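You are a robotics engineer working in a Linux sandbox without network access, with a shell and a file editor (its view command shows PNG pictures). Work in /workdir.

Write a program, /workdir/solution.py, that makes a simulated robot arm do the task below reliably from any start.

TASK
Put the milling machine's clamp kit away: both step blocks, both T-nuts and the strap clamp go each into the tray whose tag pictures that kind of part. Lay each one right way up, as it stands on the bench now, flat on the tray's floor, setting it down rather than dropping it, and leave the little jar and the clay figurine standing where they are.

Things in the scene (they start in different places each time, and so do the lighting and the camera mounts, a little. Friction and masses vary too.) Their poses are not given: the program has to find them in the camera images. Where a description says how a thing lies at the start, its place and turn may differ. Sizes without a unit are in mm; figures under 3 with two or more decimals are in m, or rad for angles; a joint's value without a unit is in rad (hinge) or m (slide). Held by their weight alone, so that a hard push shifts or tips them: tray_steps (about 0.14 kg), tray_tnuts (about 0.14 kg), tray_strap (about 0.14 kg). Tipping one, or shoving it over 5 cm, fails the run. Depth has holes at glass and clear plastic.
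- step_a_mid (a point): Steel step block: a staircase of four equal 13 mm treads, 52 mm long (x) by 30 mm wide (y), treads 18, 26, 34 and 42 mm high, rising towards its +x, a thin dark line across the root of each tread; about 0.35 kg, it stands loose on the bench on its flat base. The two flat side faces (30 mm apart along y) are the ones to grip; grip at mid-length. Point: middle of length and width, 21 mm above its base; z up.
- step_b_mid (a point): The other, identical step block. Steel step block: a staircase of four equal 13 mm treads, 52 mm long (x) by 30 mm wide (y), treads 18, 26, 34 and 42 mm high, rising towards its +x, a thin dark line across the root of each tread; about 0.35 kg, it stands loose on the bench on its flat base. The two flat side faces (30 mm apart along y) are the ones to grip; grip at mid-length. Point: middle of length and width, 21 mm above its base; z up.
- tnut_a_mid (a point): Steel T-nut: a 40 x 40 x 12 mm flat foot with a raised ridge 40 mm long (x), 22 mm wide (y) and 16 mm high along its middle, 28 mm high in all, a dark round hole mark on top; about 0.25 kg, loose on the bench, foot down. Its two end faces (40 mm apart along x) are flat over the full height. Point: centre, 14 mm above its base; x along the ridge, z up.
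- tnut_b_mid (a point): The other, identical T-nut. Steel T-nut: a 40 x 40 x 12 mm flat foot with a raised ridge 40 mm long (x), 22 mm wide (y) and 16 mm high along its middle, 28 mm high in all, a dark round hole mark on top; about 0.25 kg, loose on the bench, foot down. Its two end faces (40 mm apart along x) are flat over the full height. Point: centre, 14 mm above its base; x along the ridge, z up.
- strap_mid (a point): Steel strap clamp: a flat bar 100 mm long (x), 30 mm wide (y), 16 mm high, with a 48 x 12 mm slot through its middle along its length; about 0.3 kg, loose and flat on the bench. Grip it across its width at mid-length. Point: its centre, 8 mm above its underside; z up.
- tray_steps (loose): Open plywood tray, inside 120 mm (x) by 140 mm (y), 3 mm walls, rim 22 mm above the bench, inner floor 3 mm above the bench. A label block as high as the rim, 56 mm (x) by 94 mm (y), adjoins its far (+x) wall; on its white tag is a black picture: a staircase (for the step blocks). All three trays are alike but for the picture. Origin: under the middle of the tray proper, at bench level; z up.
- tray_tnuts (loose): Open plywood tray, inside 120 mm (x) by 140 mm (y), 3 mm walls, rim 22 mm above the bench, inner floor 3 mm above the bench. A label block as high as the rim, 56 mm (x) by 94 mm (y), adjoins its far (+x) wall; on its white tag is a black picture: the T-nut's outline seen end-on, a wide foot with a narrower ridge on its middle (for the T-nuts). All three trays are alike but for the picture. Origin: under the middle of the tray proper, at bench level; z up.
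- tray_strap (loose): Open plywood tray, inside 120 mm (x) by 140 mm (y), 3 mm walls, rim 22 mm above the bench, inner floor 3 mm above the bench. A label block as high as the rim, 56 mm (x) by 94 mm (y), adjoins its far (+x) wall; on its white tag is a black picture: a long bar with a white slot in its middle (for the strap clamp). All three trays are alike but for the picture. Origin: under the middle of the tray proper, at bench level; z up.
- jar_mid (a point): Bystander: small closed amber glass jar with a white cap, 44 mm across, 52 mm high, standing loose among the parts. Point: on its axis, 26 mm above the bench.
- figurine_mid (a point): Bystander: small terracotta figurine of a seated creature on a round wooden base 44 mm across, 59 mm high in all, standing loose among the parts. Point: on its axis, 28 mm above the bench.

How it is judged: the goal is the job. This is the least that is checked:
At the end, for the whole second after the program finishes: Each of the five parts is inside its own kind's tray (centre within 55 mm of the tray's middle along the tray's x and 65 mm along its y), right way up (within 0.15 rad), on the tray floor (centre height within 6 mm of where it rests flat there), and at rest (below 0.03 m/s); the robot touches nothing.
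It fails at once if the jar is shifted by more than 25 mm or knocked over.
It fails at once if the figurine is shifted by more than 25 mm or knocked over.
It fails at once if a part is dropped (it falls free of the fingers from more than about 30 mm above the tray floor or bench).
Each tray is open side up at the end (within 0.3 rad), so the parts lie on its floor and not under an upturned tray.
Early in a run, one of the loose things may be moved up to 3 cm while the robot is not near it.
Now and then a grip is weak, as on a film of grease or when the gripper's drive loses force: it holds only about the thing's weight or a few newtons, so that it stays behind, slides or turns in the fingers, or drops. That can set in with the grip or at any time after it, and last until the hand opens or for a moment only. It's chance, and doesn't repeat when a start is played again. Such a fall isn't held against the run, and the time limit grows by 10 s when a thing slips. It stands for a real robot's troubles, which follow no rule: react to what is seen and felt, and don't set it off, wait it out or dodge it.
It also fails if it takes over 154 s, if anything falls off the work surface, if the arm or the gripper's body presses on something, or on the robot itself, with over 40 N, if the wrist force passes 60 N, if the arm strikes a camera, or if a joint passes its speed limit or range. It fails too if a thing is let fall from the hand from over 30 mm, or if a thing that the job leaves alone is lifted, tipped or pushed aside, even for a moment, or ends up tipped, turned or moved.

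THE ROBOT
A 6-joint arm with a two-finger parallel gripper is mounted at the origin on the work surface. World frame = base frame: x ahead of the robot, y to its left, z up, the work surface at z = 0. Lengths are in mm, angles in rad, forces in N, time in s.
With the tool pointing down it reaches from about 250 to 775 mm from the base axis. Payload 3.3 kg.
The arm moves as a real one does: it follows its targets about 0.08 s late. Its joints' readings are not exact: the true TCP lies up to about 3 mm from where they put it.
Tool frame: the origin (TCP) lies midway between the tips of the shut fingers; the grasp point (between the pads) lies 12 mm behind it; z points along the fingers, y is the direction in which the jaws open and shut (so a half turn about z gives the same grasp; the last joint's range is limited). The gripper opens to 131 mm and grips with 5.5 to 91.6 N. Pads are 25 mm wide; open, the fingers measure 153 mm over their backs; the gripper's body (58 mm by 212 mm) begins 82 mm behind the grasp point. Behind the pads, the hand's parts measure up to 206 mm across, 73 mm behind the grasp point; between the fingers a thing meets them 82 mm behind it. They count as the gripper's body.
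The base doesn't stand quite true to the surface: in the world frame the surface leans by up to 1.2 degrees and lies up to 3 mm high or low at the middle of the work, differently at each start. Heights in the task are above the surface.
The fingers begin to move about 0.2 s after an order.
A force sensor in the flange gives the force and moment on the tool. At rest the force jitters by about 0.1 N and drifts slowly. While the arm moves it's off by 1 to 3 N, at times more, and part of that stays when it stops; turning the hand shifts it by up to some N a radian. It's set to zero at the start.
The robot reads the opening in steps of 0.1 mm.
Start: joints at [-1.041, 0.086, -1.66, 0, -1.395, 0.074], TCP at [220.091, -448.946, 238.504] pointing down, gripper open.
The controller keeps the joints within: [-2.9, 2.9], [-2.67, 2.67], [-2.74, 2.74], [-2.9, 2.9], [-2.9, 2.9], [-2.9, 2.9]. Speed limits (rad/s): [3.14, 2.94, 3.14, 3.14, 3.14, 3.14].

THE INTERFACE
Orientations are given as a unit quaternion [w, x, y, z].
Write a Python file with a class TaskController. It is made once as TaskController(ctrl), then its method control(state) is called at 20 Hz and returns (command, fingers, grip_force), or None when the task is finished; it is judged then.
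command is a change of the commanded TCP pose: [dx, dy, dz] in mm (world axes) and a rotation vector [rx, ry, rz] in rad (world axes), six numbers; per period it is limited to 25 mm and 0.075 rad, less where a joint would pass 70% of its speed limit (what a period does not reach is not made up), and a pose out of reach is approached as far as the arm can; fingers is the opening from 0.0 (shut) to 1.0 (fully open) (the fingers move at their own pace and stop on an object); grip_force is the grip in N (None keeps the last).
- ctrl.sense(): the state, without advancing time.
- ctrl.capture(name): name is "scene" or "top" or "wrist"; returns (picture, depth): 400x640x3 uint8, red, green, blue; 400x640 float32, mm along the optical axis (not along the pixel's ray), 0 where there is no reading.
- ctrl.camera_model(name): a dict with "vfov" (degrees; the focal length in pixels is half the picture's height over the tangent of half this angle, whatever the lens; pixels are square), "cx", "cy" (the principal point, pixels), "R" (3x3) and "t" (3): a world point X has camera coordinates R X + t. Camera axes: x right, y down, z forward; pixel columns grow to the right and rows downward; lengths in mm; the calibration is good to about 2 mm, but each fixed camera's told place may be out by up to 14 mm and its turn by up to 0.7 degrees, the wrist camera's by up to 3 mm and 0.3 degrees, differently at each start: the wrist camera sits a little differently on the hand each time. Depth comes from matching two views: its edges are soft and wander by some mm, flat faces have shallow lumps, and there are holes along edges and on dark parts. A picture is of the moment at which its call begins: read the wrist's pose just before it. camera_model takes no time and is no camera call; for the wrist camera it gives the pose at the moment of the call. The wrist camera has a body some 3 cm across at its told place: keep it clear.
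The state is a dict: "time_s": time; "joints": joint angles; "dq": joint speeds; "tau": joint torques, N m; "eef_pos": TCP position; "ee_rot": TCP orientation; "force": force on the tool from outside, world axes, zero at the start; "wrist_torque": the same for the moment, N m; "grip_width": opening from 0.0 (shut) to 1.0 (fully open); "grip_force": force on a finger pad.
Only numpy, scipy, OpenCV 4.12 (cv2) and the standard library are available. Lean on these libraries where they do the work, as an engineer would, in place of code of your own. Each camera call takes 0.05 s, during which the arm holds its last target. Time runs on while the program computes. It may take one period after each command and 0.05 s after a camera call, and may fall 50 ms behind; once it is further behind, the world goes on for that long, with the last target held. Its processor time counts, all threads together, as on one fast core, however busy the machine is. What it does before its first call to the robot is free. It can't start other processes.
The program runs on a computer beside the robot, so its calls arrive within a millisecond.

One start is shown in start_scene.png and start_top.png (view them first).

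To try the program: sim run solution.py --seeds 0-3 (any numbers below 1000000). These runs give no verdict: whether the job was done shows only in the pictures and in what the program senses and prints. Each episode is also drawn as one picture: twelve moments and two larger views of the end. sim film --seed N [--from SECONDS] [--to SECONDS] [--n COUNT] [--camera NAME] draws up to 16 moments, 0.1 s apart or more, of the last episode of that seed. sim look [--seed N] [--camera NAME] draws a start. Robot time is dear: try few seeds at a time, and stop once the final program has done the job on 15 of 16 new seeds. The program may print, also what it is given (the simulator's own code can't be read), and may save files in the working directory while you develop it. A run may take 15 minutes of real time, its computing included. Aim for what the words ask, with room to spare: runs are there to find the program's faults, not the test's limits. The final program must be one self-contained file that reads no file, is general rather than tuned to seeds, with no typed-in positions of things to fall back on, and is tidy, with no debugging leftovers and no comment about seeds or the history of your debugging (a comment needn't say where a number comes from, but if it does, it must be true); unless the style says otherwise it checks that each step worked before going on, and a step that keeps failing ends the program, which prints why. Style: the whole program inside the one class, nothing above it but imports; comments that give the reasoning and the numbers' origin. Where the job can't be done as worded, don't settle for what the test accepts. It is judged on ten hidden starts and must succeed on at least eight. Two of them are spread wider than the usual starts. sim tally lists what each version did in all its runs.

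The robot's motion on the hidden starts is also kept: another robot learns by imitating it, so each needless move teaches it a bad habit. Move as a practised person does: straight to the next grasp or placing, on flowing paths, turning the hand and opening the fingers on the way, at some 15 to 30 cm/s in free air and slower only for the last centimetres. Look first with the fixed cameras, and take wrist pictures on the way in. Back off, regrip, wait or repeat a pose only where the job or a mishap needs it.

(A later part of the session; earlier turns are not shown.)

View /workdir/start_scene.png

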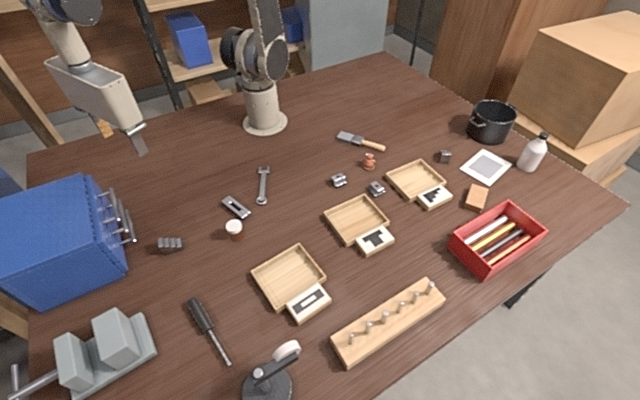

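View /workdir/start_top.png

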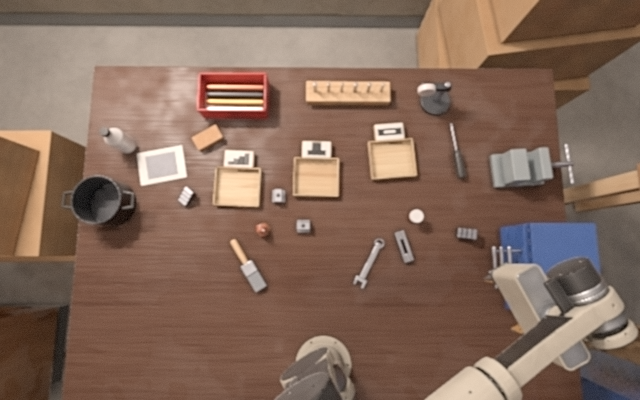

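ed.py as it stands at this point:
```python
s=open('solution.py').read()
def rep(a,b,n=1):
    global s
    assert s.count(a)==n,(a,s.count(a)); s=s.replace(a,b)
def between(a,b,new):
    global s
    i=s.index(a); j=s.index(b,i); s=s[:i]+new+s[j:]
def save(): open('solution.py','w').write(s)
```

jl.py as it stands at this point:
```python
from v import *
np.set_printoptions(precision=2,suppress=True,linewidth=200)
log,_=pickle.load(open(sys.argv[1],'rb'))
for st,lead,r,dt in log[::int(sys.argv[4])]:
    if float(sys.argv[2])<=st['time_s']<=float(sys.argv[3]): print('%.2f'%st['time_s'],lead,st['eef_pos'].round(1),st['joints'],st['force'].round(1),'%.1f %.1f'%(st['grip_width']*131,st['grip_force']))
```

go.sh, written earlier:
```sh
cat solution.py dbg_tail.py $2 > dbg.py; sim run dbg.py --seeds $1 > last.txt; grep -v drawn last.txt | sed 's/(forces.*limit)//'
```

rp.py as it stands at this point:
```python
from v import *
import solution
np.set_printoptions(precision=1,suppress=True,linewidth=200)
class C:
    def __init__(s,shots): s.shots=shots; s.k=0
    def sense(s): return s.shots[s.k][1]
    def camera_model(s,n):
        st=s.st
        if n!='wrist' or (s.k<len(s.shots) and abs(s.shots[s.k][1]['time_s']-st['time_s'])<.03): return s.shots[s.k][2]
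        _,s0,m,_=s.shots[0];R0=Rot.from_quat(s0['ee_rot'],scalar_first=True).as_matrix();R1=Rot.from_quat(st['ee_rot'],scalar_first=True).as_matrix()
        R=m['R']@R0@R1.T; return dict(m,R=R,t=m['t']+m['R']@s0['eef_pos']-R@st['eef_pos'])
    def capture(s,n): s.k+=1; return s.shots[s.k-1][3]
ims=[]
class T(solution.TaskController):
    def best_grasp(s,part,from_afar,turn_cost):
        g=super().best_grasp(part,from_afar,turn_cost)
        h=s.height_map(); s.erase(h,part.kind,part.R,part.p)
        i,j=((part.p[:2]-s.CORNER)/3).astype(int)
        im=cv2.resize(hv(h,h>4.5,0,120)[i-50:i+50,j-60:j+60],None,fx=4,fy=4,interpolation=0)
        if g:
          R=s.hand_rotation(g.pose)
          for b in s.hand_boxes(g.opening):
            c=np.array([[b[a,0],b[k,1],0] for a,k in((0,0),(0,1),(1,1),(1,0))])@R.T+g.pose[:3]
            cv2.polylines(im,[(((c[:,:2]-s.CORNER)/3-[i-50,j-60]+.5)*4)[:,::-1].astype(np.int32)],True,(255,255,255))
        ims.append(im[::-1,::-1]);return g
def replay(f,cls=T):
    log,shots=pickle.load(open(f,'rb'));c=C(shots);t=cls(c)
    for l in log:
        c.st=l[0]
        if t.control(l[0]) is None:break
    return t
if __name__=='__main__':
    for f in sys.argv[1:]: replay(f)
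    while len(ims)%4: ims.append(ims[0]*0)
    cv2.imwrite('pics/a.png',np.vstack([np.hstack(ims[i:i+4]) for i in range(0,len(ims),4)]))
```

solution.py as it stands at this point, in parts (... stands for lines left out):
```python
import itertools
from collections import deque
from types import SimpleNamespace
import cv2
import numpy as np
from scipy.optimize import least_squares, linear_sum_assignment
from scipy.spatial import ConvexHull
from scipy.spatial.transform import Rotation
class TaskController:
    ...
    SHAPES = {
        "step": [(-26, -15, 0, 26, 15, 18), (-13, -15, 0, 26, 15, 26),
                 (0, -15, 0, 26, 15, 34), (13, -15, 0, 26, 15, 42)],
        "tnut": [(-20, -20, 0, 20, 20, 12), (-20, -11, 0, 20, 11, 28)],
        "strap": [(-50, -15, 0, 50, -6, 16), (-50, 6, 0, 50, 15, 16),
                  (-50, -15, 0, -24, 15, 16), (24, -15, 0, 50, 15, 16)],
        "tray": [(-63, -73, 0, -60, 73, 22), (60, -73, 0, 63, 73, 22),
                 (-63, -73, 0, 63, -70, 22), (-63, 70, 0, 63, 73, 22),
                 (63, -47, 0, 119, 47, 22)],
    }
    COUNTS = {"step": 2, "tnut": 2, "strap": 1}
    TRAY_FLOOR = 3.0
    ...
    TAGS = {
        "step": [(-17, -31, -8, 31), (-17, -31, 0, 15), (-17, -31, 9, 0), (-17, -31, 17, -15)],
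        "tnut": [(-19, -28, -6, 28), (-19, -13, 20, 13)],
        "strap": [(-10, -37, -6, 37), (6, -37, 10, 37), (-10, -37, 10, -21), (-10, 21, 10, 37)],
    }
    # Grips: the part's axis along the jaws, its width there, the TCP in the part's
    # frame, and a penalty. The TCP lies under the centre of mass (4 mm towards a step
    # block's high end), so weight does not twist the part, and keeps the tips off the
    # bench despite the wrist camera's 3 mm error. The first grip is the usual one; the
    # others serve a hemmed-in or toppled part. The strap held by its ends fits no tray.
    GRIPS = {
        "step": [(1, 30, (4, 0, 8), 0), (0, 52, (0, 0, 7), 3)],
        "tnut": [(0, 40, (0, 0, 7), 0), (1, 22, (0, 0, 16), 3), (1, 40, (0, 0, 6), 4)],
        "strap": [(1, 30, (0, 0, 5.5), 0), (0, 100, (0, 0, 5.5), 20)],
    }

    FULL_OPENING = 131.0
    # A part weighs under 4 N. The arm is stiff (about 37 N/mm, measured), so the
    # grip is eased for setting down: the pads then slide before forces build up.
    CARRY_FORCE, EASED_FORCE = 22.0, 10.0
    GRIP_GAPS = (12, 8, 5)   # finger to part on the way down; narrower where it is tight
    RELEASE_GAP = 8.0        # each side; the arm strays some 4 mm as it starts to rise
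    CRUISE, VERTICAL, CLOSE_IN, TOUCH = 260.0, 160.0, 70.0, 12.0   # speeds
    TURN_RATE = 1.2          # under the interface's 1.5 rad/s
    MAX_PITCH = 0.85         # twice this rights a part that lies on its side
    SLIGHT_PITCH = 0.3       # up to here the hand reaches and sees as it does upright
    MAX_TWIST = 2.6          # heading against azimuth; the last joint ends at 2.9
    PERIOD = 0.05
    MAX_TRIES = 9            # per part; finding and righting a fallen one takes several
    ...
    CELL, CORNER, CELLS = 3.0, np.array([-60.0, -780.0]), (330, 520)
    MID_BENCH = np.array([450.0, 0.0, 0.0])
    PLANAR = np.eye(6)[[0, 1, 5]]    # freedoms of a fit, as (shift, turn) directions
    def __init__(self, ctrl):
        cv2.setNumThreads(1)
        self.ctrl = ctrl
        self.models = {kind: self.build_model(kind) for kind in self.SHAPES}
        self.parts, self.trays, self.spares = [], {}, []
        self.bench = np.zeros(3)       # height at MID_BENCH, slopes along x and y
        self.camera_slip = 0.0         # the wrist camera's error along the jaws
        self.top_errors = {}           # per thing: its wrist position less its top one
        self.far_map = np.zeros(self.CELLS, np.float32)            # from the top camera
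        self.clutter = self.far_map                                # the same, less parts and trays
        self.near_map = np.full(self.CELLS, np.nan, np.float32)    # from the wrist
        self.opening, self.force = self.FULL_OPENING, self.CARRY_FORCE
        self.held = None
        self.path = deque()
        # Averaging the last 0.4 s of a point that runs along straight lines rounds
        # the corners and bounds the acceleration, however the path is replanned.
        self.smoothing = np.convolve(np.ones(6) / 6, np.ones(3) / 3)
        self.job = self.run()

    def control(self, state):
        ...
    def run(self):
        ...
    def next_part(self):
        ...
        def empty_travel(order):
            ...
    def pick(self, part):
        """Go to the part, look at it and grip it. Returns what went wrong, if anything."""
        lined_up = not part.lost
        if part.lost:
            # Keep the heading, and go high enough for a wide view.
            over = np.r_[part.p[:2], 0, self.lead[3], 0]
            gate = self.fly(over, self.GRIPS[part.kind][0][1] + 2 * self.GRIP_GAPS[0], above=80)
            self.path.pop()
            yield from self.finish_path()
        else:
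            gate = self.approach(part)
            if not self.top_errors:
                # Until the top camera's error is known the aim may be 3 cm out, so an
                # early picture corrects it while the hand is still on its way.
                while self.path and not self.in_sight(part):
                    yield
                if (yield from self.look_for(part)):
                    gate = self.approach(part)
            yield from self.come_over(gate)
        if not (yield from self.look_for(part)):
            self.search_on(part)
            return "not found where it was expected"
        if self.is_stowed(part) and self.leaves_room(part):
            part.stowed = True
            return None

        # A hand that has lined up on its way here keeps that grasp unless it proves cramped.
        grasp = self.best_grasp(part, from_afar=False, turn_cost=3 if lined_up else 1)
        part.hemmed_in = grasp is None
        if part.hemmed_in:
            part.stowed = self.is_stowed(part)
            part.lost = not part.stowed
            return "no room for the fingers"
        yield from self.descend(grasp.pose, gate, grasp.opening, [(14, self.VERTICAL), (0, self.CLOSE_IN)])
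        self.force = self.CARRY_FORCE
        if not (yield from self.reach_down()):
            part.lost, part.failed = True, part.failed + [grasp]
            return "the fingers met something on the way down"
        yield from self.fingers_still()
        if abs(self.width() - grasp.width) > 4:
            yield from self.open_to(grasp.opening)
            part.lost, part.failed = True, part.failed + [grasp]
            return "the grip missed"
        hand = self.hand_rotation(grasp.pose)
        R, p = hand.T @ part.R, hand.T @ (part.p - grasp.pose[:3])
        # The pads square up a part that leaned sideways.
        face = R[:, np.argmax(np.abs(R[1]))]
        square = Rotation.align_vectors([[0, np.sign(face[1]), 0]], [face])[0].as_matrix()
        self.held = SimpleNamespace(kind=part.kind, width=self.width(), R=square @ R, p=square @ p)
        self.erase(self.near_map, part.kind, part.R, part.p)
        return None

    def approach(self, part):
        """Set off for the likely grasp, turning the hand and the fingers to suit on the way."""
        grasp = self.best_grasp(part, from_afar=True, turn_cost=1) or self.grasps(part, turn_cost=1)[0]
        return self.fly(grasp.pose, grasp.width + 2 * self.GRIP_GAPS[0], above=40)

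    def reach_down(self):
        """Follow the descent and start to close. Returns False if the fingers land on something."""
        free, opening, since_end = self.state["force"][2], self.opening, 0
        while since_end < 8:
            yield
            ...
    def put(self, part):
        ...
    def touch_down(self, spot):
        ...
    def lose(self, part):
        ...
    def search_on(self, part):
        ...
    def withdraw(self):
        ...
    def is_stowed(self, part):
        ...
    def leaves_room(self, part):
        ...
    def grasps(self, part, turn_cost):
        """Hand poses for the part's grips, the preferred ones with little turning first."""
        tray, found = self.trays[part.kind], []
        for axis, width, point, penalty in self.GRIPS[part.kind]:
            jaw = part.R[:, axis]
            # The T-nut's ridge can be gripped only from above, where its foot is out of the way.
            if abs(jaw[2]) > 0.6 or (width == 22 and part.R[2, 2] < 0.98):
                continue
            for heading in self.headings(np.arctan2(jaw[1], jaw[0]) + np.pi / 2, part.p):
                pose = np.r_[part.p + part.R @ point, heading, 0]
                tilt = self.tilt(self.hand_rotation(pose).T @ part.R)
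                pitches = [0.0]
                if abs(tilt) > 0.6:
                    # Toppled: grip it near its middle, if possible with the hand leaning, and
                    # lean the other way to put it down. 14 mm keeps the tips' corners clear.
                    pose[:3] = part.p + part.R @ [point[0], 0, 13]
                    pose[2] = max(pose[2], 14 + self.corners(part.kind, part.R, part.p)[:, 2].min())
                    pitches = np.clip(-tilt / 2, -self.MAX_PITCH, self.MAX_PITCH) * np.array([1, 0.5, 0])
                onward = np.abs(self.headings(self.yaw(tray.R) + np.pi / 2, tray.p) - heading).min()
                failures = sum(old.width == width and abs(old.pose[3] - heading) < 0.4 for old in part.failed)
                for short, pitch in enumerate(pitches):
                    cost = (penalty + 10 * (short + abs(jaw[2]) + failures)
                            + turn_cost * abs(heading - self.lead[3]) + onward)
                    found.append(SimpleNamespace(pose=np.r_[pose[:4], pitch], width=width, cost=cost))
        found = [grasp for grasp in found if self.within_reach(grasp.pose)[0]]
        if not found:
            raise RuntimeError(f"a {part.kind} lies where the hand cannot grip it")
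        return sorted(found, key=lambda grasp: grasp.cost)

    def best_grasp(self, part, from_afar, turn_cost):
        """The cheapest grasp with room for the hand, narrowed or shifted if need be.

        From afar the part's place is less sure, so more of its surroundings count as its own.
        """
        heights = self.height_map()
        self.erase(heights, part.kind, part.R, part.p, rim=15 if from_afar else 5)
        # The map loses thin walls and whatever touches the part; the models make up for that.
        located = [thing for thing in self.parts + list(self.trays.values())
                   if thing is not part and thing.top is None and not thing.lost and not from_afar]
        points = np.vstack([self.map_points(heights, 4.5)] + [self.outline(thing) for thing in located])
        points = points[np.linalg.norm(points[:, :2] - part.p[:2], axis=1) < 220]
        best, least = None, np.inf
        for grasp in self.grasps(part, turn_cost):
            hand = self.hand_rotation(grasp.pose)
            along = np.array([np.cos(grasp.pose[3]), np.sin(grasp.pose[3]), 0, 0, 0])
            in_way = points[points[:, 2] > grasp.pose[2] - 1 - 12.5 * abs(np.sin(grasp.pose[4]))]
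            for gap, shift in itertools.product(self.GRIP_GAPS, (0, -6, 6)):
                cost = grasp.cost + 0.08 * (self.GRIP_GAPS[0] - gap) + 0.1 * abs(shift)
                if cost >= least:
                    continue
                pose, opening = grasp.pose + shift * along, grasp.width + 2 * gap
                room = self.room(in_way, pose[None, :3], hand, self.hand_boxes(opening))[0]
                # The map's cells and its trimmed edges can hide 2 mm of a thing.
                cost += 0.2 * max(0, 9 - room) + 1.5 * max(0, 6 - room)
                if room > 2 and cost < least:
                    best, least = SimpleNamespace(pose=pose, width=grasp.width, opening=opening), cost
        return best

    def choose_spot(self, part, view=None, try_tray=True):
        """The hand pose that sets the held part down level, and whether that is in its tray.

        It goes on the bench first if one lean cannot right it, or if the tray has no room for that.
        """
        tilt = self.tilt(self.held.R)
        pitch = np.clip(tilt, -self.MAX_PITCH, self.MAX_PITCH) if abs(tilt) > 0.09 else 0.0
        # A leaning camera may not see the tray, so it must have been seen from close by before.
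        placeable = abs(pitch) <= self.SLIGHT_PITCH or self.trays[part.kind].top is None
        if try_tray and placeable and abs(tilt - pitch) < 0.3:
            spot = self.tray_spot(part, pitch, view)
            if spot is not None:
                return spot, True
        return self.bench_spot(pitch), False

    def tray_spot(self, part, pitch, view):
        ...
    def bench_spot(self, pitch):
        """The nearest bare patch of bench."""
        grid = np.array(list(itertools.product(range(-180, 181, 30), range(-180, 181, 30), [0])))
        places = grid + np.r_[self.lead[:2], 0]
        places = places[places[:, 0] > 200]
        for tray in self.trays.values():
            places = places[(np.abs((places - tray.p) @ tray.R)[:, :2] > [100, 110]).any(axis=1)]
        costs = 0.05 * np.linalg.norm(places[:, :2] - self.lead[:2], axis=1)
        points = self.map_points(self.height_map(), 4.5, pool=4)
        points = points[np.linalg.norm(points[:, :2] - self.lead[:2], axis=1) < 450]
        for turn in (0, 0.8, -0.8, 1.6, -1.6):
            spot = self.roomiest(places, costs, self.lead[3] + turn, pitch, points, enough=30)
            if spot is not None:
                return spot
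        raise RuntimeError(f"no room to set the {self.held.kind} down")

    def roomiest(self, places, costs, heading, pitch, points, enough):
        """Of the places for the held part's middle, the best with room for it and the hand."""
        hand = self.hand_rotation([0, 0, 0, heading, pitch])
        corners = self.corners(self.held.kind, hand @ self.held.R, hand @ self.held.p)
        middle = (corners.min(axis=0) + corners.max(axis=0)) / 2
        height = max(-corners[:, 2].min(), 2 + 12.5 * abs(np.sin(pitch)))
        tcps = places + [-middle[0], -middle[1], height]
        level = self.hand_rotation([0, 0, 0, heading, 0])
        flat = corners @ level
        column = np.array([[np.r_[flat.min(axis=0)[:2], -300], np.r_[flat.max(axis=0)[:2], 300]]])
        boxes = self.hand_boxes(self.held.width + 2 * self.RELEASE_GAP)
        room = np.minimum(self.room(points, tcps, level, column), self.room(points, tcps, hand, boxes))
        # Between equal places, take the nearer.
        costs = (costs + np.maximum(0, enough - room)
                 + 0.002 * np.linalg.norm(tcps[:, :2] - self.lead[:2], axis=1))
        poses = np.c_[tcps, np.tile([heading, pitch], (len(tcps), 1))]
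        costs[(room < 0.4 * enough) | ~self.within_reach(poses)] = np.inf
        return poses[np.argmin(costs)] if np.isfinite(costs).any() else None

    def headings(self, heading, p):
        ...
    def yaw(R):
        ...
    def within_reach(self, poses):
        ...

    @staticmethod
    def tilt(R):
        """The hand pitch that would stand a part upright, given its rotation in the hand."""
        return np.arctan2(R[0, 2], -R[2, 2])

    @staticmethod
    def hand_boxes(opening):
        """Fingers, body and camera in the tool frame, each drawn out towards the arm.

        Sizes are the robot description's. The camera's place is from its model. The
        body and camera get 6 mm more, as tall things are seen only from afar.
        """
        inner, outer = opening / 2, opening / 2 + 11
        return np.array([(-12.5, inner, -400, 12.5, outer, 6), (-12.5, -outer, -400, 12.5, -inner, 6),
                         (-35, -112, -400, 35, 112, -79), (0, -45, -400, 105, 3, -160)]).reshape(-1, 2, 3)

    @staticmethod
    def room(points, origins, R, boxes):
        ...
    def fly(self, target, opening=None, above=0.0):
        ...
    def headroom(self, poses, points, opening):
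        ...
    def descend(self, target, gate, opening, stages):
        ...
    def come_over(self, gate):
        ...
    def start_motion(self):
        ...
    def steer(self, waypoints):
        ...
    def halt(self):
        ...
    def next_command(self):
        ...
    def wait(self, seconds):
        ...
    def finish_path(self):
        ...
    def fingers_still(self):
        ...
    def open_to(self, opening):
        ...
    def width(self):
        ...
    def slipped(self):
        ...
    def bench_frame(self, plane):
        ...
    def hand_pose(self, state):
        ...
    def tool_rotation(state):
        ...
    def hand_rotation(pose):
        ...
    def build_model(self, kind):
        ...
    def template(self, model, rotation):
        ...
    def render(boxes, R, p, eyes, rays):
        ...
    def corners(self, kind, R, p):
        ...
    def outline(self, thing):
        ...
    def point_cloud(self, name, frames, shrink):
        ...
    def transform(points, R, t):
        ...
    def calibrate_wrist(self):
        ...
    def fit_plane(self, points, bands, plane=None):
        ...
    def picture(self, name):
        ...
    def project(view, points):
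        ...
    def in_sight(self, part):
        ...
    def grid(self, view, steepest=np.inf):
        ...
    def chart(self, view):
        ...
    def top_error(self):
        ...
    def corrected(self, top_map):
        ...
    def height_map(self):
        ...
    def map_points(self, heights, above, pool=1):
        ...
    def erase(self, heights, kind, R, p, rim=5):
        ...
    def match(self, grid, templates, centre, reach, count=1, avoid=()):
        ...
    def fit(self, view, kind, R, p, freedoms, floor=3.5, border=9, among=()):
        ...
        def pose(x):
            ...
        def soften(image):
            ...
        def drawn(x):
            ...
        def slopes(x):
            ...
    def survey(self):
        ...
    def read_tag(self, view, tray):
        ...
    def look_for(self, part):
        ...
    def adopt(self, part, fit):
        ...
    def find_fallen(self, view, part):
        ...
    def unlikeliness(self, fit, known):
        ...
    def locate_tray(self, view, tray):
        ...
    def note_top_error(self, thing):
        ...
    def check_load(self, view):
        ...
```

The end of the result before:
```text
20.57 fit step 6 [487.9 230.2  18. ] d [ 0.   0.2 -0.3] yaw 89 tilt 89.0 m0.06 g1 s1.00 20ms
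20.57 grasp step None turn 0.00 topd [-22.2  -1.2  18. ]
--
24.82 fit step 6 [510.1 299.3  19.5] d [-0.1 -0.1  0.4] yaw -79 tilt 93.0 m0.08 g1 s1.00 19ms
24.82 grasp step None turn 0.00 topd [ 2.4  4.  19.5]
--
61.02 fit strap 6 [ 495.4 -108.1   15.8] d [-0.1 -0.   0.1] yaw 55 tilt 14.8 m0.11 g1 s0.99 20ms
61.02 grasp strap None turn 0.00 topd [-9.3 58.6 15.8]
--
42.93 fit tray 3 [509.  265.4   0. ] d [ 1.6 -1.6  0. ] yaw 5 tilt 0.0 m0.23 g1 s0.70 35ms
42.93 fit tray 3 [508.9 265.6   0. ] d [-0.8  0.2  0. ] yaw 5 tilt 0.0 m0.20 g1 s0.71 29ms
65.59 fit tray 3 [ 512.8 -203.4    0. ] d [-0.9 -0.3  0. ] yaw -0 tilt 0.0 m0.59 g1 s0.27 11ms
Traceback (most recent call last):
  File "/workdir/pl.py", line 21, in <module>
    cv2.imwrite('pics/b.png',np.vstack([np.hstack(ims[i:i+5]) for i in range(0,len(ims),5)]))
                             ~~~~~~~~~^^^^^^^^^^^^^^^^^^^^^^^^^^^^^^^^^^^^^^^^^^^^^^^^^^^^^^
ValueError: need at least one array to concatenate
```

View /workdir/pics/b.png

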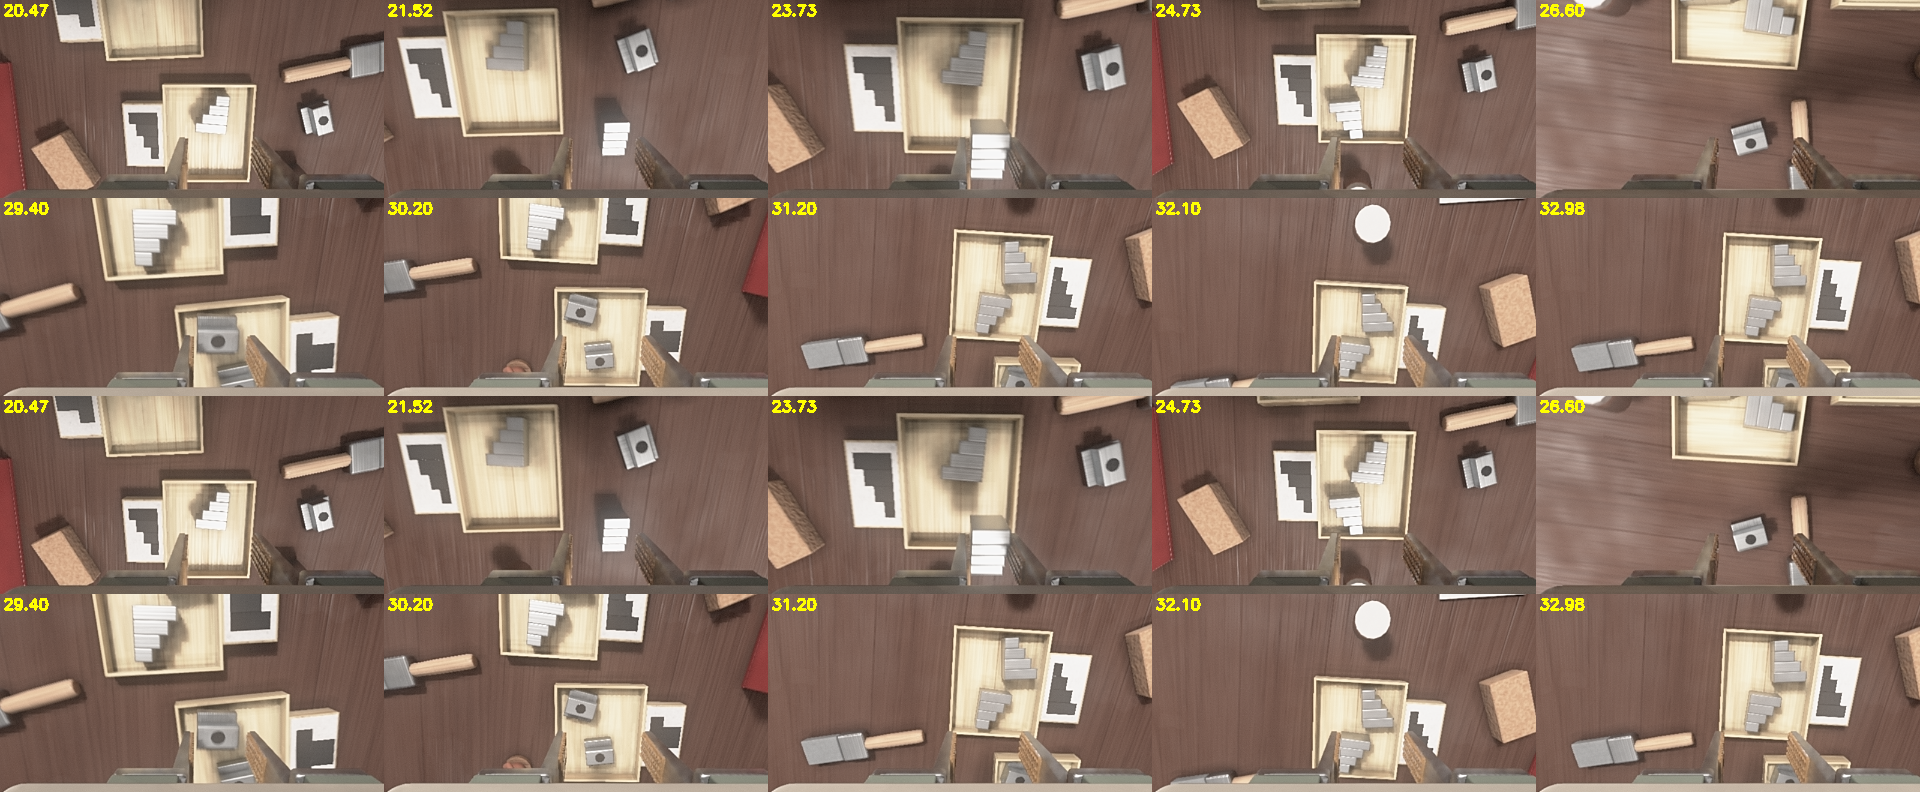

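```bash
cd /workdir; python3 - <<'E'
from ed import *
between("    # others serve a hemmed-in","    FULL_OPENING",'''    # others serve a hemmed-in or toppled part. The strap held by its ends fits no tray,
    # and a grip between base and top can only move a toppled part into the open.
    GRIPS = {
        "step": [(1, 30, (4, 0, 8), 0), (0, 52, (0, 0, 7), 3), (2, 42, (17, 0, 21), 30)],
        "tnut": [(0, 40, (0, 0, 7), 0), (1, 22, (0, 0, 16), 3), (1, 40, (0, 0, 6), 4), (2, 28, (0, 0, 14), 30)],
        "strap": [(1, 30, (0, 0, 5.5), 0), (0, 100, (0, 0, 5.5), 20), (2, 16, (0, 0, 8), 30)],
    }

''')
rep("                if abs(tilt) > 0.6:\n","                if abs(tilt) > 0.6 and axis != 2:\n")
between("            hand = self.hand_rotation(grasp.pose)\n            along","                room = self.room(in_way",'''            hand = self.hand_rotation(grasp.pose)
            # Shift along the part, by up to a quarter of its length, or grip its top 9 mm only.
            ahead = np.array([np.cos(grasp.pose[3]), np.sin(grasp.pose[3]), 0])
            along = part.R[:, np.argmax(np.abs(ahead @ part.R))]
            corners = self.corners(part.kind, part.R, part.p)
            shifts = [shift for shift in (0, -6, 6, -12, 12, -24, 24) if abs(shift) <= np.ptp(corners @ along) / 4]
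            upright = part.R[2, 2] > 0.8
            rises = [0] if upright else [0, max(0, corners[:, 2].max() - 9 - grasp.pose[2])]
            for gap, shift, rise in itertools.product(self.GRIP_GAPS, shifts, rises):
                cost = grasp.cost + 0.08 * (self.GRIP_GAPS[0] - gap) + 0.015 * shift ** 2 + 0.5 * rise
                if cost >= least:
                    continue
                pose = grasp.pose + np.r_[shift * along + [0, 0, rise], 0, 0]
                opening = grasp.width + 2 * gap
                tips = pose[2] - 12.5 * abs(np.sin(pose[4]))
                if tips < 4:
                    continue
                in_way = points[points[:, 2] > tips - 1]
''')
rep("        tilt = self.tilt(self.held.R)\n        pitch = np.clip","        if abs(self.held.R[1, 2]) > 0.7:       # held between base and top\n            return self.bench_spot(0.0), False\n        tilt = self.tilt(self.held.R)\n        pitch = np.clip")
save()
E
cat > off4.py <<'E'
from rp import *
class U(T):
    def best_grasp(s,part,from_afar,turn_cost):
        import time;t=time.time();g=super().best_grasp(part,from_afar,turn_cost)
        if not from_afar: print(s.state['time_s'],part.kind,g,time.time()-t)
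        return g
log,shots=pickle.load(open('data/r17815.pkl','rb'));c=C(shots);t=U(c)
for l in log:
    c.st=l[0]
    if l[0]['time_s']>20.7 or t.control(l[0]) is None:break
E
sh go.sh 9 drop.py; sh go.sh 12 drop.py
```

```text
seed 9: ran (39.54 s, 0.39 s of it while the program computed)
  peaks : {'wrist_N': 8.57, 'joint_speed': 0.54}
  printed:
    /workdir/data/r29655
    4.4 s, strap: slipped from the fingers
    14.1 s, tnut: slipped from the fingers
    19.2 s, step: slipped from the fingers
    31.7 s, step: slipped from the fingers
    37.0 s, tnut: slipped from the fingers
    All five parts were seen lying flat in their trays.
1 run
seed 12: ran (99.37 s, 1.47 s of it while the program computed)
  peaks : {'wrist_N': 14.29, 'joint_speed': 0.7}
  printed:
    /workdir/data/r32530
    5.3 s, tnut: slipped from the fingers
    14.4 s, tnut: not yet flat in its tray
    25.2 s, step: slipped from the fingers
    35.1 s, step: slipped from the fingers
    39.1 s, step: the grip missed
    45.9 s, step: the grip missed
    55.5 s, step: not yet flat in its tray
    64.4 s, step: not yet flat in its tray
    74.0 s, step: not yet flat in its tray
    79.8 s, step: slipped from the fingers
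    85.3 s, step: the grip missed
    96.2 s, step: not yet flat in its tray
    Stopped at 98.0 s: gave up on a step: not yet flat in its tray
1 run
```

```bash
cd /workdir; awk '$1>35' data/r32530.txt | grep -B1 -E "grasp|touch|spot" | grep -v -E "slow|^--" | cut -c1-130;  python3 pl.py data/r32530.pkl 34 99; python3 jl.py data/r32530.pkl 38.2 39.2 2
```

View /workdir/pics/b.png

```text
35.91 fit step 6 [432.2 361.8  29.4] d [0. 0. 0.] yaw 39 tilt 148.9 m0.05 g1 s0.99 7ms
35.91 grasp step (array([437.2, 366.2,  18.3,   2.3,  -0.8]), 76) turn 0.80 topd [-117.9   11.4   29.4]
41.27 fit step 6 [431.  358.2  29.2] d [ 0.  -0.1  0.1] yaw 39 tilt 149.7 m0.05 g1 s1.00 11ms
41.27 grasp step (array([436. , 362.4,  17.9,  -0.9,   0.8]), 76) turn -3.14 topd [-1.2 -3.6 -0.3]
48.06 fit step 6 [430.4 354.   29.3] d [-0.  -0.1  0. ] yaw 42 tilt 148.8 m0.04 g1 s1.00 12ms
48.06 grasp step (array([438. , 360.8,  20.3,   0.7,  -0.4]), 54) turn 1.62 topd [-0.5 -4.2  0.2]
50.83 spot [437.8 386.9  32.3   1.5   0.8] [-131.6   65.4   32.3] pitch 0.85
53.42 fit step 4 [ -9.9   0.7 106.3] d [3.1 0.7 2.2] yaw 0 tilt 127.4 m0.05 g1 s0.79 11ms
53.58 spot [438.3 411.3  28.8   1.5   0.8] [-133.8   89.8   28.8] pitch 0.85
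55.02 touch True [-1.   0.1  1.8] [ 0.6 -0.1  0.4]
57.58 fit step 6 [436.7 446.9  29.1] d [0. 0. 0.] yaw 87 tilt 147.7 m0.05 g1 s1.00 7ms
57.58 grasp step (array([436.8, 457.2,  20.2,   1.5,  -0.4]), 54) turn 0.01 topd [-0.  38.3  3.7]
59.82 spot [436.7 453.6  32.4   1.5   0.8] [-137.7  131.8   32.4] pitch 0.85
62.37 fit step 4 [-12.9   0.7 105. ] d [0.2 0.7 1.2] yaw 0 tilt 126.0 m0.03 g1 s0.79 15ms
62.52 spot [436.6 449.9  32.4   1.5   0.8] [-137.4  128.2   32.4] pitch 0.85
63.97 touch True [-2.3 -0.6  0.6] [ 2.3 -0.1  2.4]
66.52 fit step 6 [434.  484.3  29.1] d [0.  0.1 0. ] yaw 89 tilt 148.2 m0.05 g1 s1.00 12ms
66.52 grasp step (array([434. , 494.5,  20.2,   1.6,  -0.4]), 54) turn 0.02 topd [-0.2 38.6  2.3]
68.77 spot [433.9 490.7  32.3   1.6   0.8] [-144.5  168.5   32.3] pitch 0.85
71.82 spot [433.9 487.   32.3   1.6   0.8] [-144.1  164.7   32.3] pitch 0.85
73.52 touch True [-2.3 -0.9  1.2] [2.  0.1 1. ]
76.07 fit step 6 [430.6 521.2  29.2] d [-0.  0.  0.] yaw 90 tilt 148.5 m0.06 g1 s1.00 7ms
76.07 grasp step (array([430. , 528. ,  18.1,  -0. ,   0.8]), 76) turn -1.57 topd [-1.1 38.6  2.8]
79.53 spot [287.8 468.   17.   -0.   -0.8] [-287.2  129.9   17. ] pitch -0.85
82.03 fit step 6 [395.3 482.1  29.1] d [ 0.2 -0.2 -0. ] yaw 74 tilt 147.9 m0.05 g1 s1.00 7ms
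82.03 grasp step (array([396.5, 488.9,  18.1,  -0.3,   0.8]), 76) turn -0.27 topd [-35.8 -45.1  29.1]
87.83 fit step 6 [396.3 482.1  29.4] d [ 0.3 -0.2  0.2] yaw 75 tilt 148.7 m0.04 g1 s1.00 12ms
87.83 grasp step (array([398.8, 491.9,  20.3,   1.3,  -0.4]), 54) turn 1.60 topd [ 1.1 -0.   0.3]
90.81 spot [427.8 488.1  32.3   1.3   0.8] [-150.2  165.2   32.3] pitch 0.85
93.36 fit step 4 [ -8.6   0.6 103.6] d [ 4.4  0.6 -0.4] yaw -0 tilt 131.4 m0.10 g1 s0.79 11ms
93.51 spot [425.9 478.3  29.8   1.3   0.8] [-151.1  155.3   29.8] pitch 0.85
95.76 touch True [-0.7  3.5  5.9] [-3.8 -1.8 17.1]
38.27 [437.23 366.23  18.29   2.25  -0.85] [436.4 367.2  39.2] [ 1.17  0.74 -1.59 -0.75 -1.37 -0.72] [ 0.8  0.4 -0.6] 76.0 0.0
38.38 [437.23 366.23  18.29   2.25  -0.85] [436.  366.4  27.4] [ 1.17  0.76 -1.59 -0.76 -1.36 -0.7 ] [ 1.8  1.6 -0.4] 76.0 0.0
38.48 [437.23 366.23  18.29   2.25  -0.85] [436.1 365.6  20.6] [ 1.17  0.77 -1.59 -0.76 -1.35 -0.7 ] [1.2 0.4 0.4] 76.0 0.0
38.58 [437.23 366.23  18.29   2.25  -0.85] [436.5 365.5  18.2] [ 1.17  0.78 -1.59 -0.76 -1.35 -0.69] [1.2 0.4 0.5] 76.0 0.0
38.67 [437.23 366.23  18.29   2.25  -0.85] [436.8 365.7  17.9] [ 1.16  0.78 -1.59 -0.76 -1.35 -0.69] [2.9 4.1 0.1] 61.5 0.6
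38.77 [437.23 366.23  18.29   2.25  -0.85] [436.9 365.6  17.9] [ 1.16  0.78 -1.59 -0.76 -1.35 -0.69] [ 1.7  1.1 -0.4] 58.4 20.0
38.88 [437.23 366.23  18.29   2.25  -0.85] [437.  365.6  17.9] [ 1.16  0.78 -1.59 -0.76 -1.35 -0.69] [ 1.6  1.3 -0.3] 58.4 20.0
38.98 [437.23 366.23  18.29   2.25  -0.85] [437.  365.6  17.9] [ 1.16  0.78 -1.59 -0.76 -1.35 -0.69] [ 1.6  1.3 -0. ] 58.4 20.0
39.08 [437.23 366.23  26.29   2.25  -0.85] [437.  365.5  17.9] [ 1.16  0.78 -1.59 -0.76 -1.35 -0.69] [1.4 0.7 0.4] 71.2 0.0
39.17 [437.23 366.23  42.29   2.25  -0.85] [437.  365.5  17.9] [ 1.16  0.78 -1.59 -0.76 -1.35 -0.69] [1.4 0.5 0.8] 75.4 0.0
```

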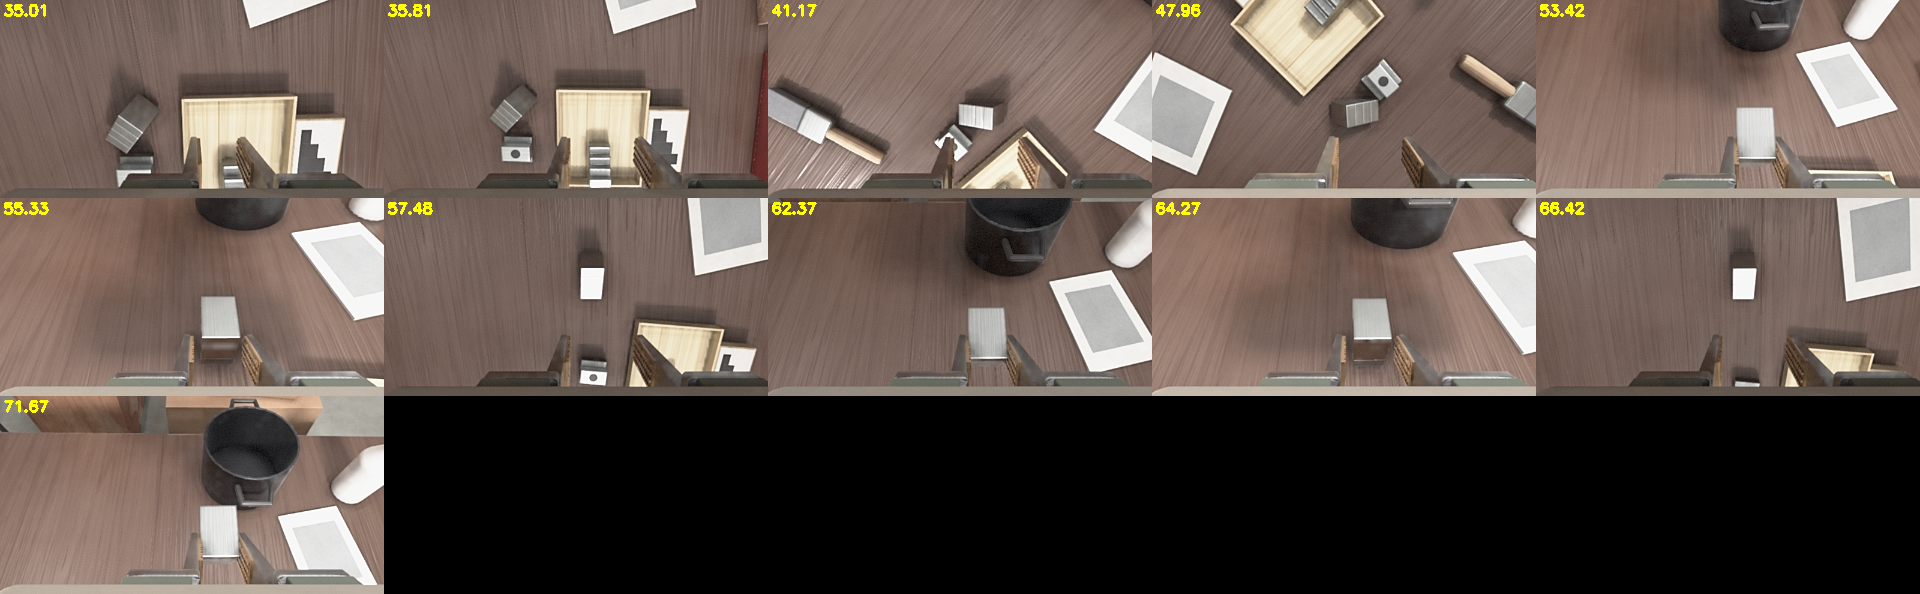

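```bash
cd /workdir; python3 - <<'E'
from ed import *
rep("abs(jaw[2]) > 0.6 or","abs(jaw[2]) > 0.45 or")
between("                pitches = [0.0]\n","        found = [grasp for grasp in found",'''                # Options as (pitch, whether the part is only to be moved, extra cost).
                options = [(0.0, axis == 2, 0)]
                if abs(tilt) > 0.6 and axis != 2:
                    # Toppled: grip it near its middle with the hand leaning, and lean the other
                    # way to put it down; failing that, move it to where the arm can do so.
                    # 14 mm keeps the corners of the leaning tips clear.
                    pose[:3] = part.p + part.R @ [point[0], 0, 13]
                    pose[2] = max(pose[2], 14 + self.corners(part.kind, part.R, part.p)[:, 2].min())
                    options = [(np.clip(-tilt / 2, -self.MAX_PITCH, self.MAX_PITCH), False, 0), (0.0, True, 20)]
                onward = np.abs(self.headings(self.yaw(tray.R) + np.pi / 2, tray.p) - heading).min()
                failures = sum(old.width == width and abs(old.pose[3] - heading) < 0.4 for old in part.failed)
                cost = penalty + 10 * (abs(jaw[2]) + failures) + turn_cost * abs(heading - self.lead[3]) + onward
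                found += [SimpleNamespace(pose=np.r_[pose[:4], pitch], width=width, move_only=move_only,
                                          cost=cost + extra) for pitch, move_only, extra in options]
''')
rep("best, least = SimpleNamespace(pose=pose, width=grasp.width, opening=opening), cost","best = SimpleNamespace(pose=pose, width=grasp.width, move_only=grasp.move_only, opening=opening)\n                    least = cost")
rep("R=square @ R, p=square @ p)","R=square @ R, p=square @ p,\n                                    move_only=grasp.move_only)")
rep("        if abs(self.held.R[1, 2]) > 0.7:       # held between base and top\n","        if self.held.move_only:\n")
rep('"""The nearest bare patch of bench."""','"""The nearest bare patch of bench at which the hand can later lean both ways."""')
rep("""            spot = self.roomiest(places, costs, self.lead[3] + turn, pitch, points, enough=30)
""","""            heading = self.lead[3] + turn
            # A part held between base and top will be gripped the other way next.
            quarter = np.pi / 2 if abs(self.held.R[1, 2]) > 0.7 else 0
            later = min(self.headings(heading + quarter, self.lead),
                        key=lambda h: abs(h - np.arctan2(self.lead[1], self.lead[0])))
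            fine = np.all([self.within_reach(np.c_[places, np.tile([later, lean], (len(places), 1))])
                           for lean in (-self.MAX_PITCH, self.MAX_PITCH)], axis=0)
            spot = self.roomiest(places, np.where(fine, costs, np.inf), heading, pitch, points, enough=30)
""")
rep("range(-180, 181, 30), range(-180, 181, 30)","range(-210, 211, 30), range(-210, 211, 30)")
save()
E
sh go.sh 11-14 drop.py
```

```text
seed 11: ran (48.78 s, 0.78 s of it while the program computed)
  peaks : {'wrist_N': 14.25, 'joint_speed': 0.63}
  printed:
    /workdir/data/r2412
    4.6 s, step: slipped from the fingers
    10.1 s, step: not yet flat in its tray
    23.6 s, step: slipped from the fingers
    28.9 s, step: not yet flat in its tray
    37.9 s, step: not yet flat in its tray
    43.1 s, strap: slipped from the fingers
    Stopped at 47.5 s: the strap tray is not where it was
seed 12: ran (65.61 s, 0.51 s of it while the program computed)
  peaks : {'wrist_N': 11.38, 'joint_speed': 0.47}
  printed:
    /workdir/data/r2408
    5.3 s, tnut: slipped from the fingers
    14.3 s, tnut: not yet flat in its tray
    24.7 s, step: slipped from the fingers
    34.8 s, step: slipped from the fingers
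    43.8 s, step: not yet flat in its tray
    54.2 s, tnut: slipped from the fingers
    59.0 s, strap: slipped from the fingers
    All five parts were seen lying flat in their trays.
seed 13: ran (47.08 s, 0.33 s of it while the program computed)
  peaks : {'wrist_N': 10.64, 'joint_speed': 0.43}
  printed:
    /workdir/data/r2410
    4.5 s, strap: slipped from the fingers
    5.3 s, strap: not found where it was expected
    11.5 s, strap: not yet flat in its tray
    22.5 s, tnut: slipped from the fingers
    25.8 s, tnut: slipped from the fingers
    34.8 s, step: slipped from the fingers
    44.6 s, step: slipped from the fingers
    All five parts were seen lying flat in their trays.
seed 14: ran (76.55 s, 1.2 s of it while the program computed)
  peaks : {'wrist_N': 13.62, 'joint_speed': 0.47}
  printed:
    /workdir/data/r2414
    5.1 s, strap: slipped from the fingers
    13.2 s, step: slipped from the fingers
    17.3 s, step: slipped from the fingers
    27.1 s, step: not yet flat in its tray
    33.5 s, tnut: slipped from the fingers
    43.0 s, tnut: no floor felt under it
    52.7 s, tnut: slipped from the fingers
    58.7 s, step: slipped from the fingers
    64.5 s, step: not yet flat in its tray
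    All five parts were seen lying flat in their trays.
4 run
```

```bash
cd /workdir; awk '$1>38' data/r2412.txt | grep -E "grasp|touch|spot|tray|strap 4" | cut -c1-130; sim film --seed 11 --from 42 --to 47.5 --n 12 --camera wrist
```

```bash
cd /workdir; cp $(ls -t pics/part_*_11.png | head -1) pics/b.png
```

View /workdir/pics/b.png

```text
39.63 fit tray 3 [ 639.9 -274.5    0. ] d [-1.2 -1.5  0. ] yaw -9 tilt 0.0 m0.14 g1 s0.90 19ms
40.88 grasp strap (array([ 424.8, -169.5,    5.5,   -1.4,    0. ]), 54) turn 0.01 topd [0.9 1.4 0. ]
41.98 spot [538.8 -33.1   8.5  -1.6   0. ] [0.  0.  8.5] pitch 0.00
43.93 fit tray 3 [549.3 -29.2   0. ] d [-0.1  0.8  0. ] yaw 4 tilt 0.0 m0.14 g1 s0.93 43ms
43.93 fit tray 3 [ 593.2 -249.     0. ] d [0.2 0.  0. ] yaw 0 tilt 0.0 minf g0 s0.13 23ms
43.93 fit tray 3 [ 638.1 -276.     0. ] d [-1.8 -1.5  0. ] yaw -7 tilt 0.0 minf g0 s0.04 47ms
43.93 grasp strap (array([471.8, -89.5,   5.7,  -1.4,   0. ]), 54) turn 0.23 topd [-42.4 -41.3   0.2]
45.28 spot [548.5 -17.2   8.5  -1.5   0. ] [-0.  12.   8.5] pitch 0.00
46.33 fit strap 4 [13.  -0.7 94.6] d [ 1.  -0.7  0.1] yaw -180 tilt 0.1 m0.14 g1 s0.83 27ms
46.43 fit tray 3 [503.6 -63.9   0. ] d [ 0.6 11.1  0. ] yaw 3 tilt 0.0 m1.78 g1 s0.88 51ms
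46.43 fit tray 3 [544. -29.   0.] d [-5.4  0.2  0. ] yaw 11 tilt 0.0 m3.04 g1 s0.79 31ms
47.38 fit strap 4 [12.9 -0.7 94.5] d [ 0.9 -0.7 -0. ] yaw -180 tilt 0.5 m0.13 g1 s0.82 27ms
47.48 fit tray 3 [504.3 -71.8   0. ] d [-0.2  0.2  0. ] yaw -5 tilt 0.0 m1.01 g1 s0.91 15ms
47.48 fit tray 3 [549.8 -29.1   0. ] d [0.4 0.1 0. ] yaw 4 tilt 0.0 m3.48 g1 s0.88 19ms
picture: /workdir/pics/part_3_11.png
```

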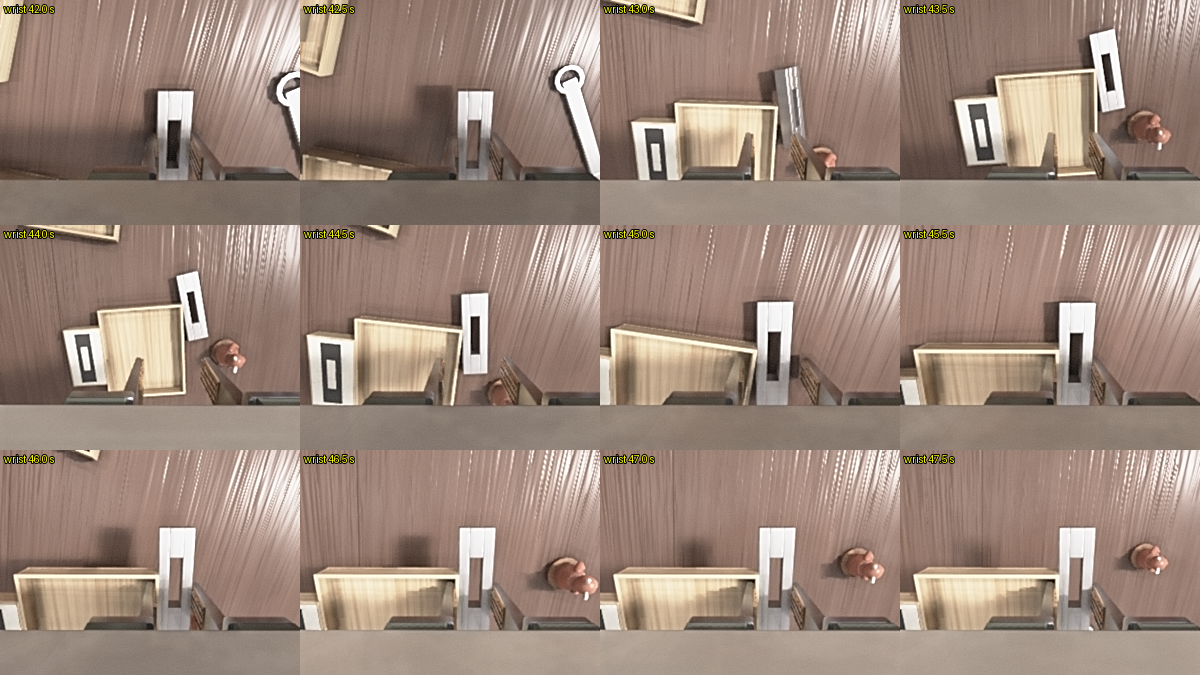

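```bash
cd /workdir; python3 - <<'E'
from ed import *
rep("    def hand_boxes(opening):","    def hand_boxes(width, opening):")
rep("""        Sizes are the robot description's. The camera's place is from its model. The
        body and camera get 6 mm more, as tall things are seen only from afar.
""","""        The fingers' boxes take in their stroke from `width` to `opening`, so that no
        tray wall gets pinched with the part. Sizes are the robot description's and the
        camera's place is from its model; body and camera get some 6 mm more.
""")
rep("inner, outer = opening / 2, opening / 2 + 11","inner, outer = width / 2, opening / 2 + 11")
rep("self.hand_boxes(opening))[0]","self.hand_boxes(grasp.width, opening))[0]")
rep("self.hand_boxes(self.held.width + 2","self.hand_boxes(self.held.width, self.held.width + 2")
rep("        if abs(self.width() - grasp.width) > 4:","        if not -3 < self.width() - grasp.width < 2:       # a tray wall would add 3")
save()
E
python3 - <<'E'
import pickle,glob,numpy as np,collections
c=collections.Counter()
for f in glob.glob('/workdir/data/r*.pkl'):
    try: log=pickle.load(open(f,'rb'))[0]
    except Exception: continue
    for a,b,d in zip(log,log[1:],log[3:]):
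        if a[0]['grip_force']<15<b[0]['grip_force']: c[round(d[0]['grip_width']*131*2)/2]+=1
print(sorted(c.items()))
E
sed -i 's/s.hand_boxes(g.opening)/s.hand_boxes(g.width,g.opening)/' rp.py; rm data/r*.pkl; sh go.sh 100-103;  for f in $(grep -o '/workdir/data/r[0-9]*' last.txt); do echo $f; grep -E "grasp|touch|slow" $f.txt; done
```

```text
[(22.0, 4), (29.5, 25), (30.0, 86), (30.5, 1), (31.0, 3), (32.0, 1), (33.0, 1), (39.0, 1), (39.5, 2), (40.0, 60), (51.0, 2), (51.5, 7), (52.0, 5), (53.0, 1), (55.5, 1), (56.5, 1), (58.5, 1), (59.5, 2), (60.0, 4), (60.5, 2), (61.5, 1), (72.0, 1), (73.0, 1), (99.5, 9)]
seed 100: ran (33.1 s, 0.35 s of it while the program computed)
  peaks : {'wrist_N': 9.88, 'joint_speed': 0.46}
  printed:
    /workdir/data/r12080
    All five parts were seen lying flat in their trays.
seed 101: ran (38.18 s, 0.38 s of it while the program computed)
  peaks : {'wrist_N': 17.19, 'joint_speed': 0.5}
  printed:
    /workdir/data/r12085
    3.5 s, strap: slipped from the fingers
    19.4 s, step: slipped from the fingers
    All five parts were seen lying flat in their trays.
seed 102: ran (30.36 s, 0.21 s of it while the program computed)
  peaks : {'wrist_N': 14.08, 'joint_speed': 0.43}
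  printed:
    /workdir/data/r12081
    All five parts were seen lying flat in their trays.
seed 103: ran (37.78 s, 0.18 s of it while the program computed)
  peaks : {'wrist_N': 18.58, 'joint_speed': 0.38}
  printed:
    /workdir/data/r12082
    22.6 s, tnut: slipped from the fingers
    All five parts were seen lying flat in their trays.
4 run
/workdir/data/r12080
0.00 slow 1381ms
2.30 grasp tnut (array([ 536.5, -426.2,    7. ,   -1.8,    0. ]), 64) turn 0.01 topd [ 3.5 19.8  0. ]
5.65 touch True [ 0.4 -0.4  0.5] [-2.2  0.8  8.9]
8.15 grasp strap (array([428.4,  45.2,   5.5,   0.1,   0. ]), 54) turn -0.03 topd [-5.8 -0.7  0. ]
8.15 slow 60ms
12.00 touch True [ 0.4 -0.2  0.9] [-0.5  4.6  3.3]
13.70 grasp step (array([450.2, -87. ,   8. ,   2.4,   0. ]), 54) turn -0.02 topd [-0.9 -0.6  0. ]
17.25 touch True [ 0.3 -0.2  1.8] [-0.3  3.6  2.8]
19.60 grasp step (array([385.6, 307.7,   8. ,   1. ,   0. ]), 46) turn 0.03 topd [-0.4 -2.2  0. ]
23.80 touch True [ 0.5 -0.1  0.7] [-1.6  4.4  8.9]
25.85 grasp tnut (array([483.9, 238.6,  16. ,   2.7,   0. ]), 46) turn -0.07 topd [-16.2   8.    0. ]
30.60 touch True [ 0.4 -0.3  1. ] [-1.1  6.1  9.2]
/workdir/data/r12085
0.00 slow 1115ms
1.98 grasp strap (array([ 358. , -282.7,    5.5,   -1.8,    0. ]), 54) turn -0.00 topd [-2.   4.2  0. ]
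4.28 grasp strap (array([ 352.7, -279.3,    5.8,   -1.8,    0. ]), 54) turn 0.02 topd [-2.2  1.6  0.3]
4.28 slow 564ms
7.67 slow 61ms
8.68 touch True [ 0.4 -0.3  1. ] [-1.4  1.9  6.2]
10.78 grasp step (array([ 511.3, -429.8,    8. ,   -3. ,    0. ]), 54) turn 0.07 topd [-2.  -1.3  0. ]
15.47 touch True [0.5 0.  0.5] [-1.6  1.5  6.2]
17.77 grasp step (array([451.6, 353.9,   8. ,  -1.6,   0. ]), 54) turn 0.06 topd [-19.1 -18.1   0. ]
20.18 grasp step (array([446.5, 354.1,   8.5,  -1.6,   0. ]), 54) turn 0.04 topd [-4.5 -2.5  0.5]
20.18 slow 81ms
24.62 touch True [ 0.5 -0.1 -0.2] [-2.1  0.1 16.6]
26.27 grasp tnut (array([463.1, 231.5,   7. ,  -1.6,   0. ]), 64) turn -0.05 topd [ 3.1 -2.   0. ]
30.27 touch True [ 0.5 -0.4  1.5] [-0.1  1.1  1.1]
32.08 grasp tnut (array([ 438.4, -243.1,    7. ,   -0.6,    0. ]), 64) turn -0.06 topd [0.  1.7 0. ]
35.58 touch True [ 0.5 -0.2  0.7] [-1.9  2.  13.5]
/workdir/data/r12081
0.00 slow 1423ms
0.96 slow 61ms
1.86 grasp tnut (array([ 446.1, -461.7,   16. ,   -1.8,    0. ]), 46) turn 0.04 topd [-15.5  -9.3   0. ]
6.41 touch True [0.4 0.2 0.5] [-1.9  1.8 12. ]
9.36 grasp strap (array([497.4, 361.8,   5.5,   1. ,   0. ]), 54) turn -0.01 topd [2.2 0.6 0. ]
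9.36 slow 66ms
11.61 slow 66ms
12.61 touch True [ 0.4 -0.1  0.8] [-0.9 -0.3  5.5]
14.61 grasp tnut (array([488.9, 139.4,   7. ,   2.7,   0. ]), 64) turn -0.05 topd [-2.1  0.7  0. ]
17.21 slow 71ms
18.21 touch True [ 0.4 -0.1  0.9] [-2.3  0.8 12.4]
19.66 grasp step (array([495.6,  44.8,   8. ,   2.1,   0. ]), 54) turn 0.05 topd [1.5 2.1 0. ]
21.86 slow 62ms
23.06 touch True [ 0.4 -0.7  0.8] [-1.9  0.9 11.7]
24.66 grasp step (array([ 498.8, -248.6,    8. ,    1.5,    0. ]), 54) turn -0.04 topd [-3.7  0.2  0. ]
27.76 touch True [ 0.5 -0.2  0.4] [-1.7  2.2 13.1]
/workdir/data/r12082
0.00 slow 1147ms
2.23 grasp step (array([ 419.7, -271.6,    8. ,   -2. ,    0. ]), 54) turn 0.00 topd [ -5.7 -20.7   0. ]
6.98 touch True [ 0.5 -0.   0.5] [-3.3 -0.7 17.3]
9.63 grasp strap (array([361.7, 374.9,   5.5,   0.7,   0. ]), 54) turn -0.01 topd [-0.2 -3.8  0. ]
9.63 slow 67ms
13.08 slow 63ms
14.18 touch True [ 0.7 -0.3  1.1] [-5.2  1.2 10.3]
15.68 grasp step (array([554.4,  11.6,   8. ,   1.6,   0. ]), 54) turn 0.04 topd [-1.8 -4.1  0. ]
19.28 touch True [-0.2  0.2  2.9] [-6.5  2.7 19. ]
21.08 grasp tnut (array([486.8, 496.8,   7. ,   2.1,   0. ]), 64) turn 0.06 topd [ 2.7 -4.   0. ]
23.58 grasp tnut (array([483. , 495.4,   6.9,   2.1,   0. ]), 64) turn 0.01 topd [-2.4  0.6 -0.1]
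23.58 slow 61ms
30.23 touch True [ 0.4 -0.3  0.7] [-2.5  1.4  0.4]
31.93 grasp tnut (array([ 546.7, -441.2,    7. ,    1.5,    0. ]), 64) turn -0.03 topd [-4.4  1.6  0. ]
35.18 touch True [ 0.3 -0.6  0.5] [-3.5  3.   9.3]
```

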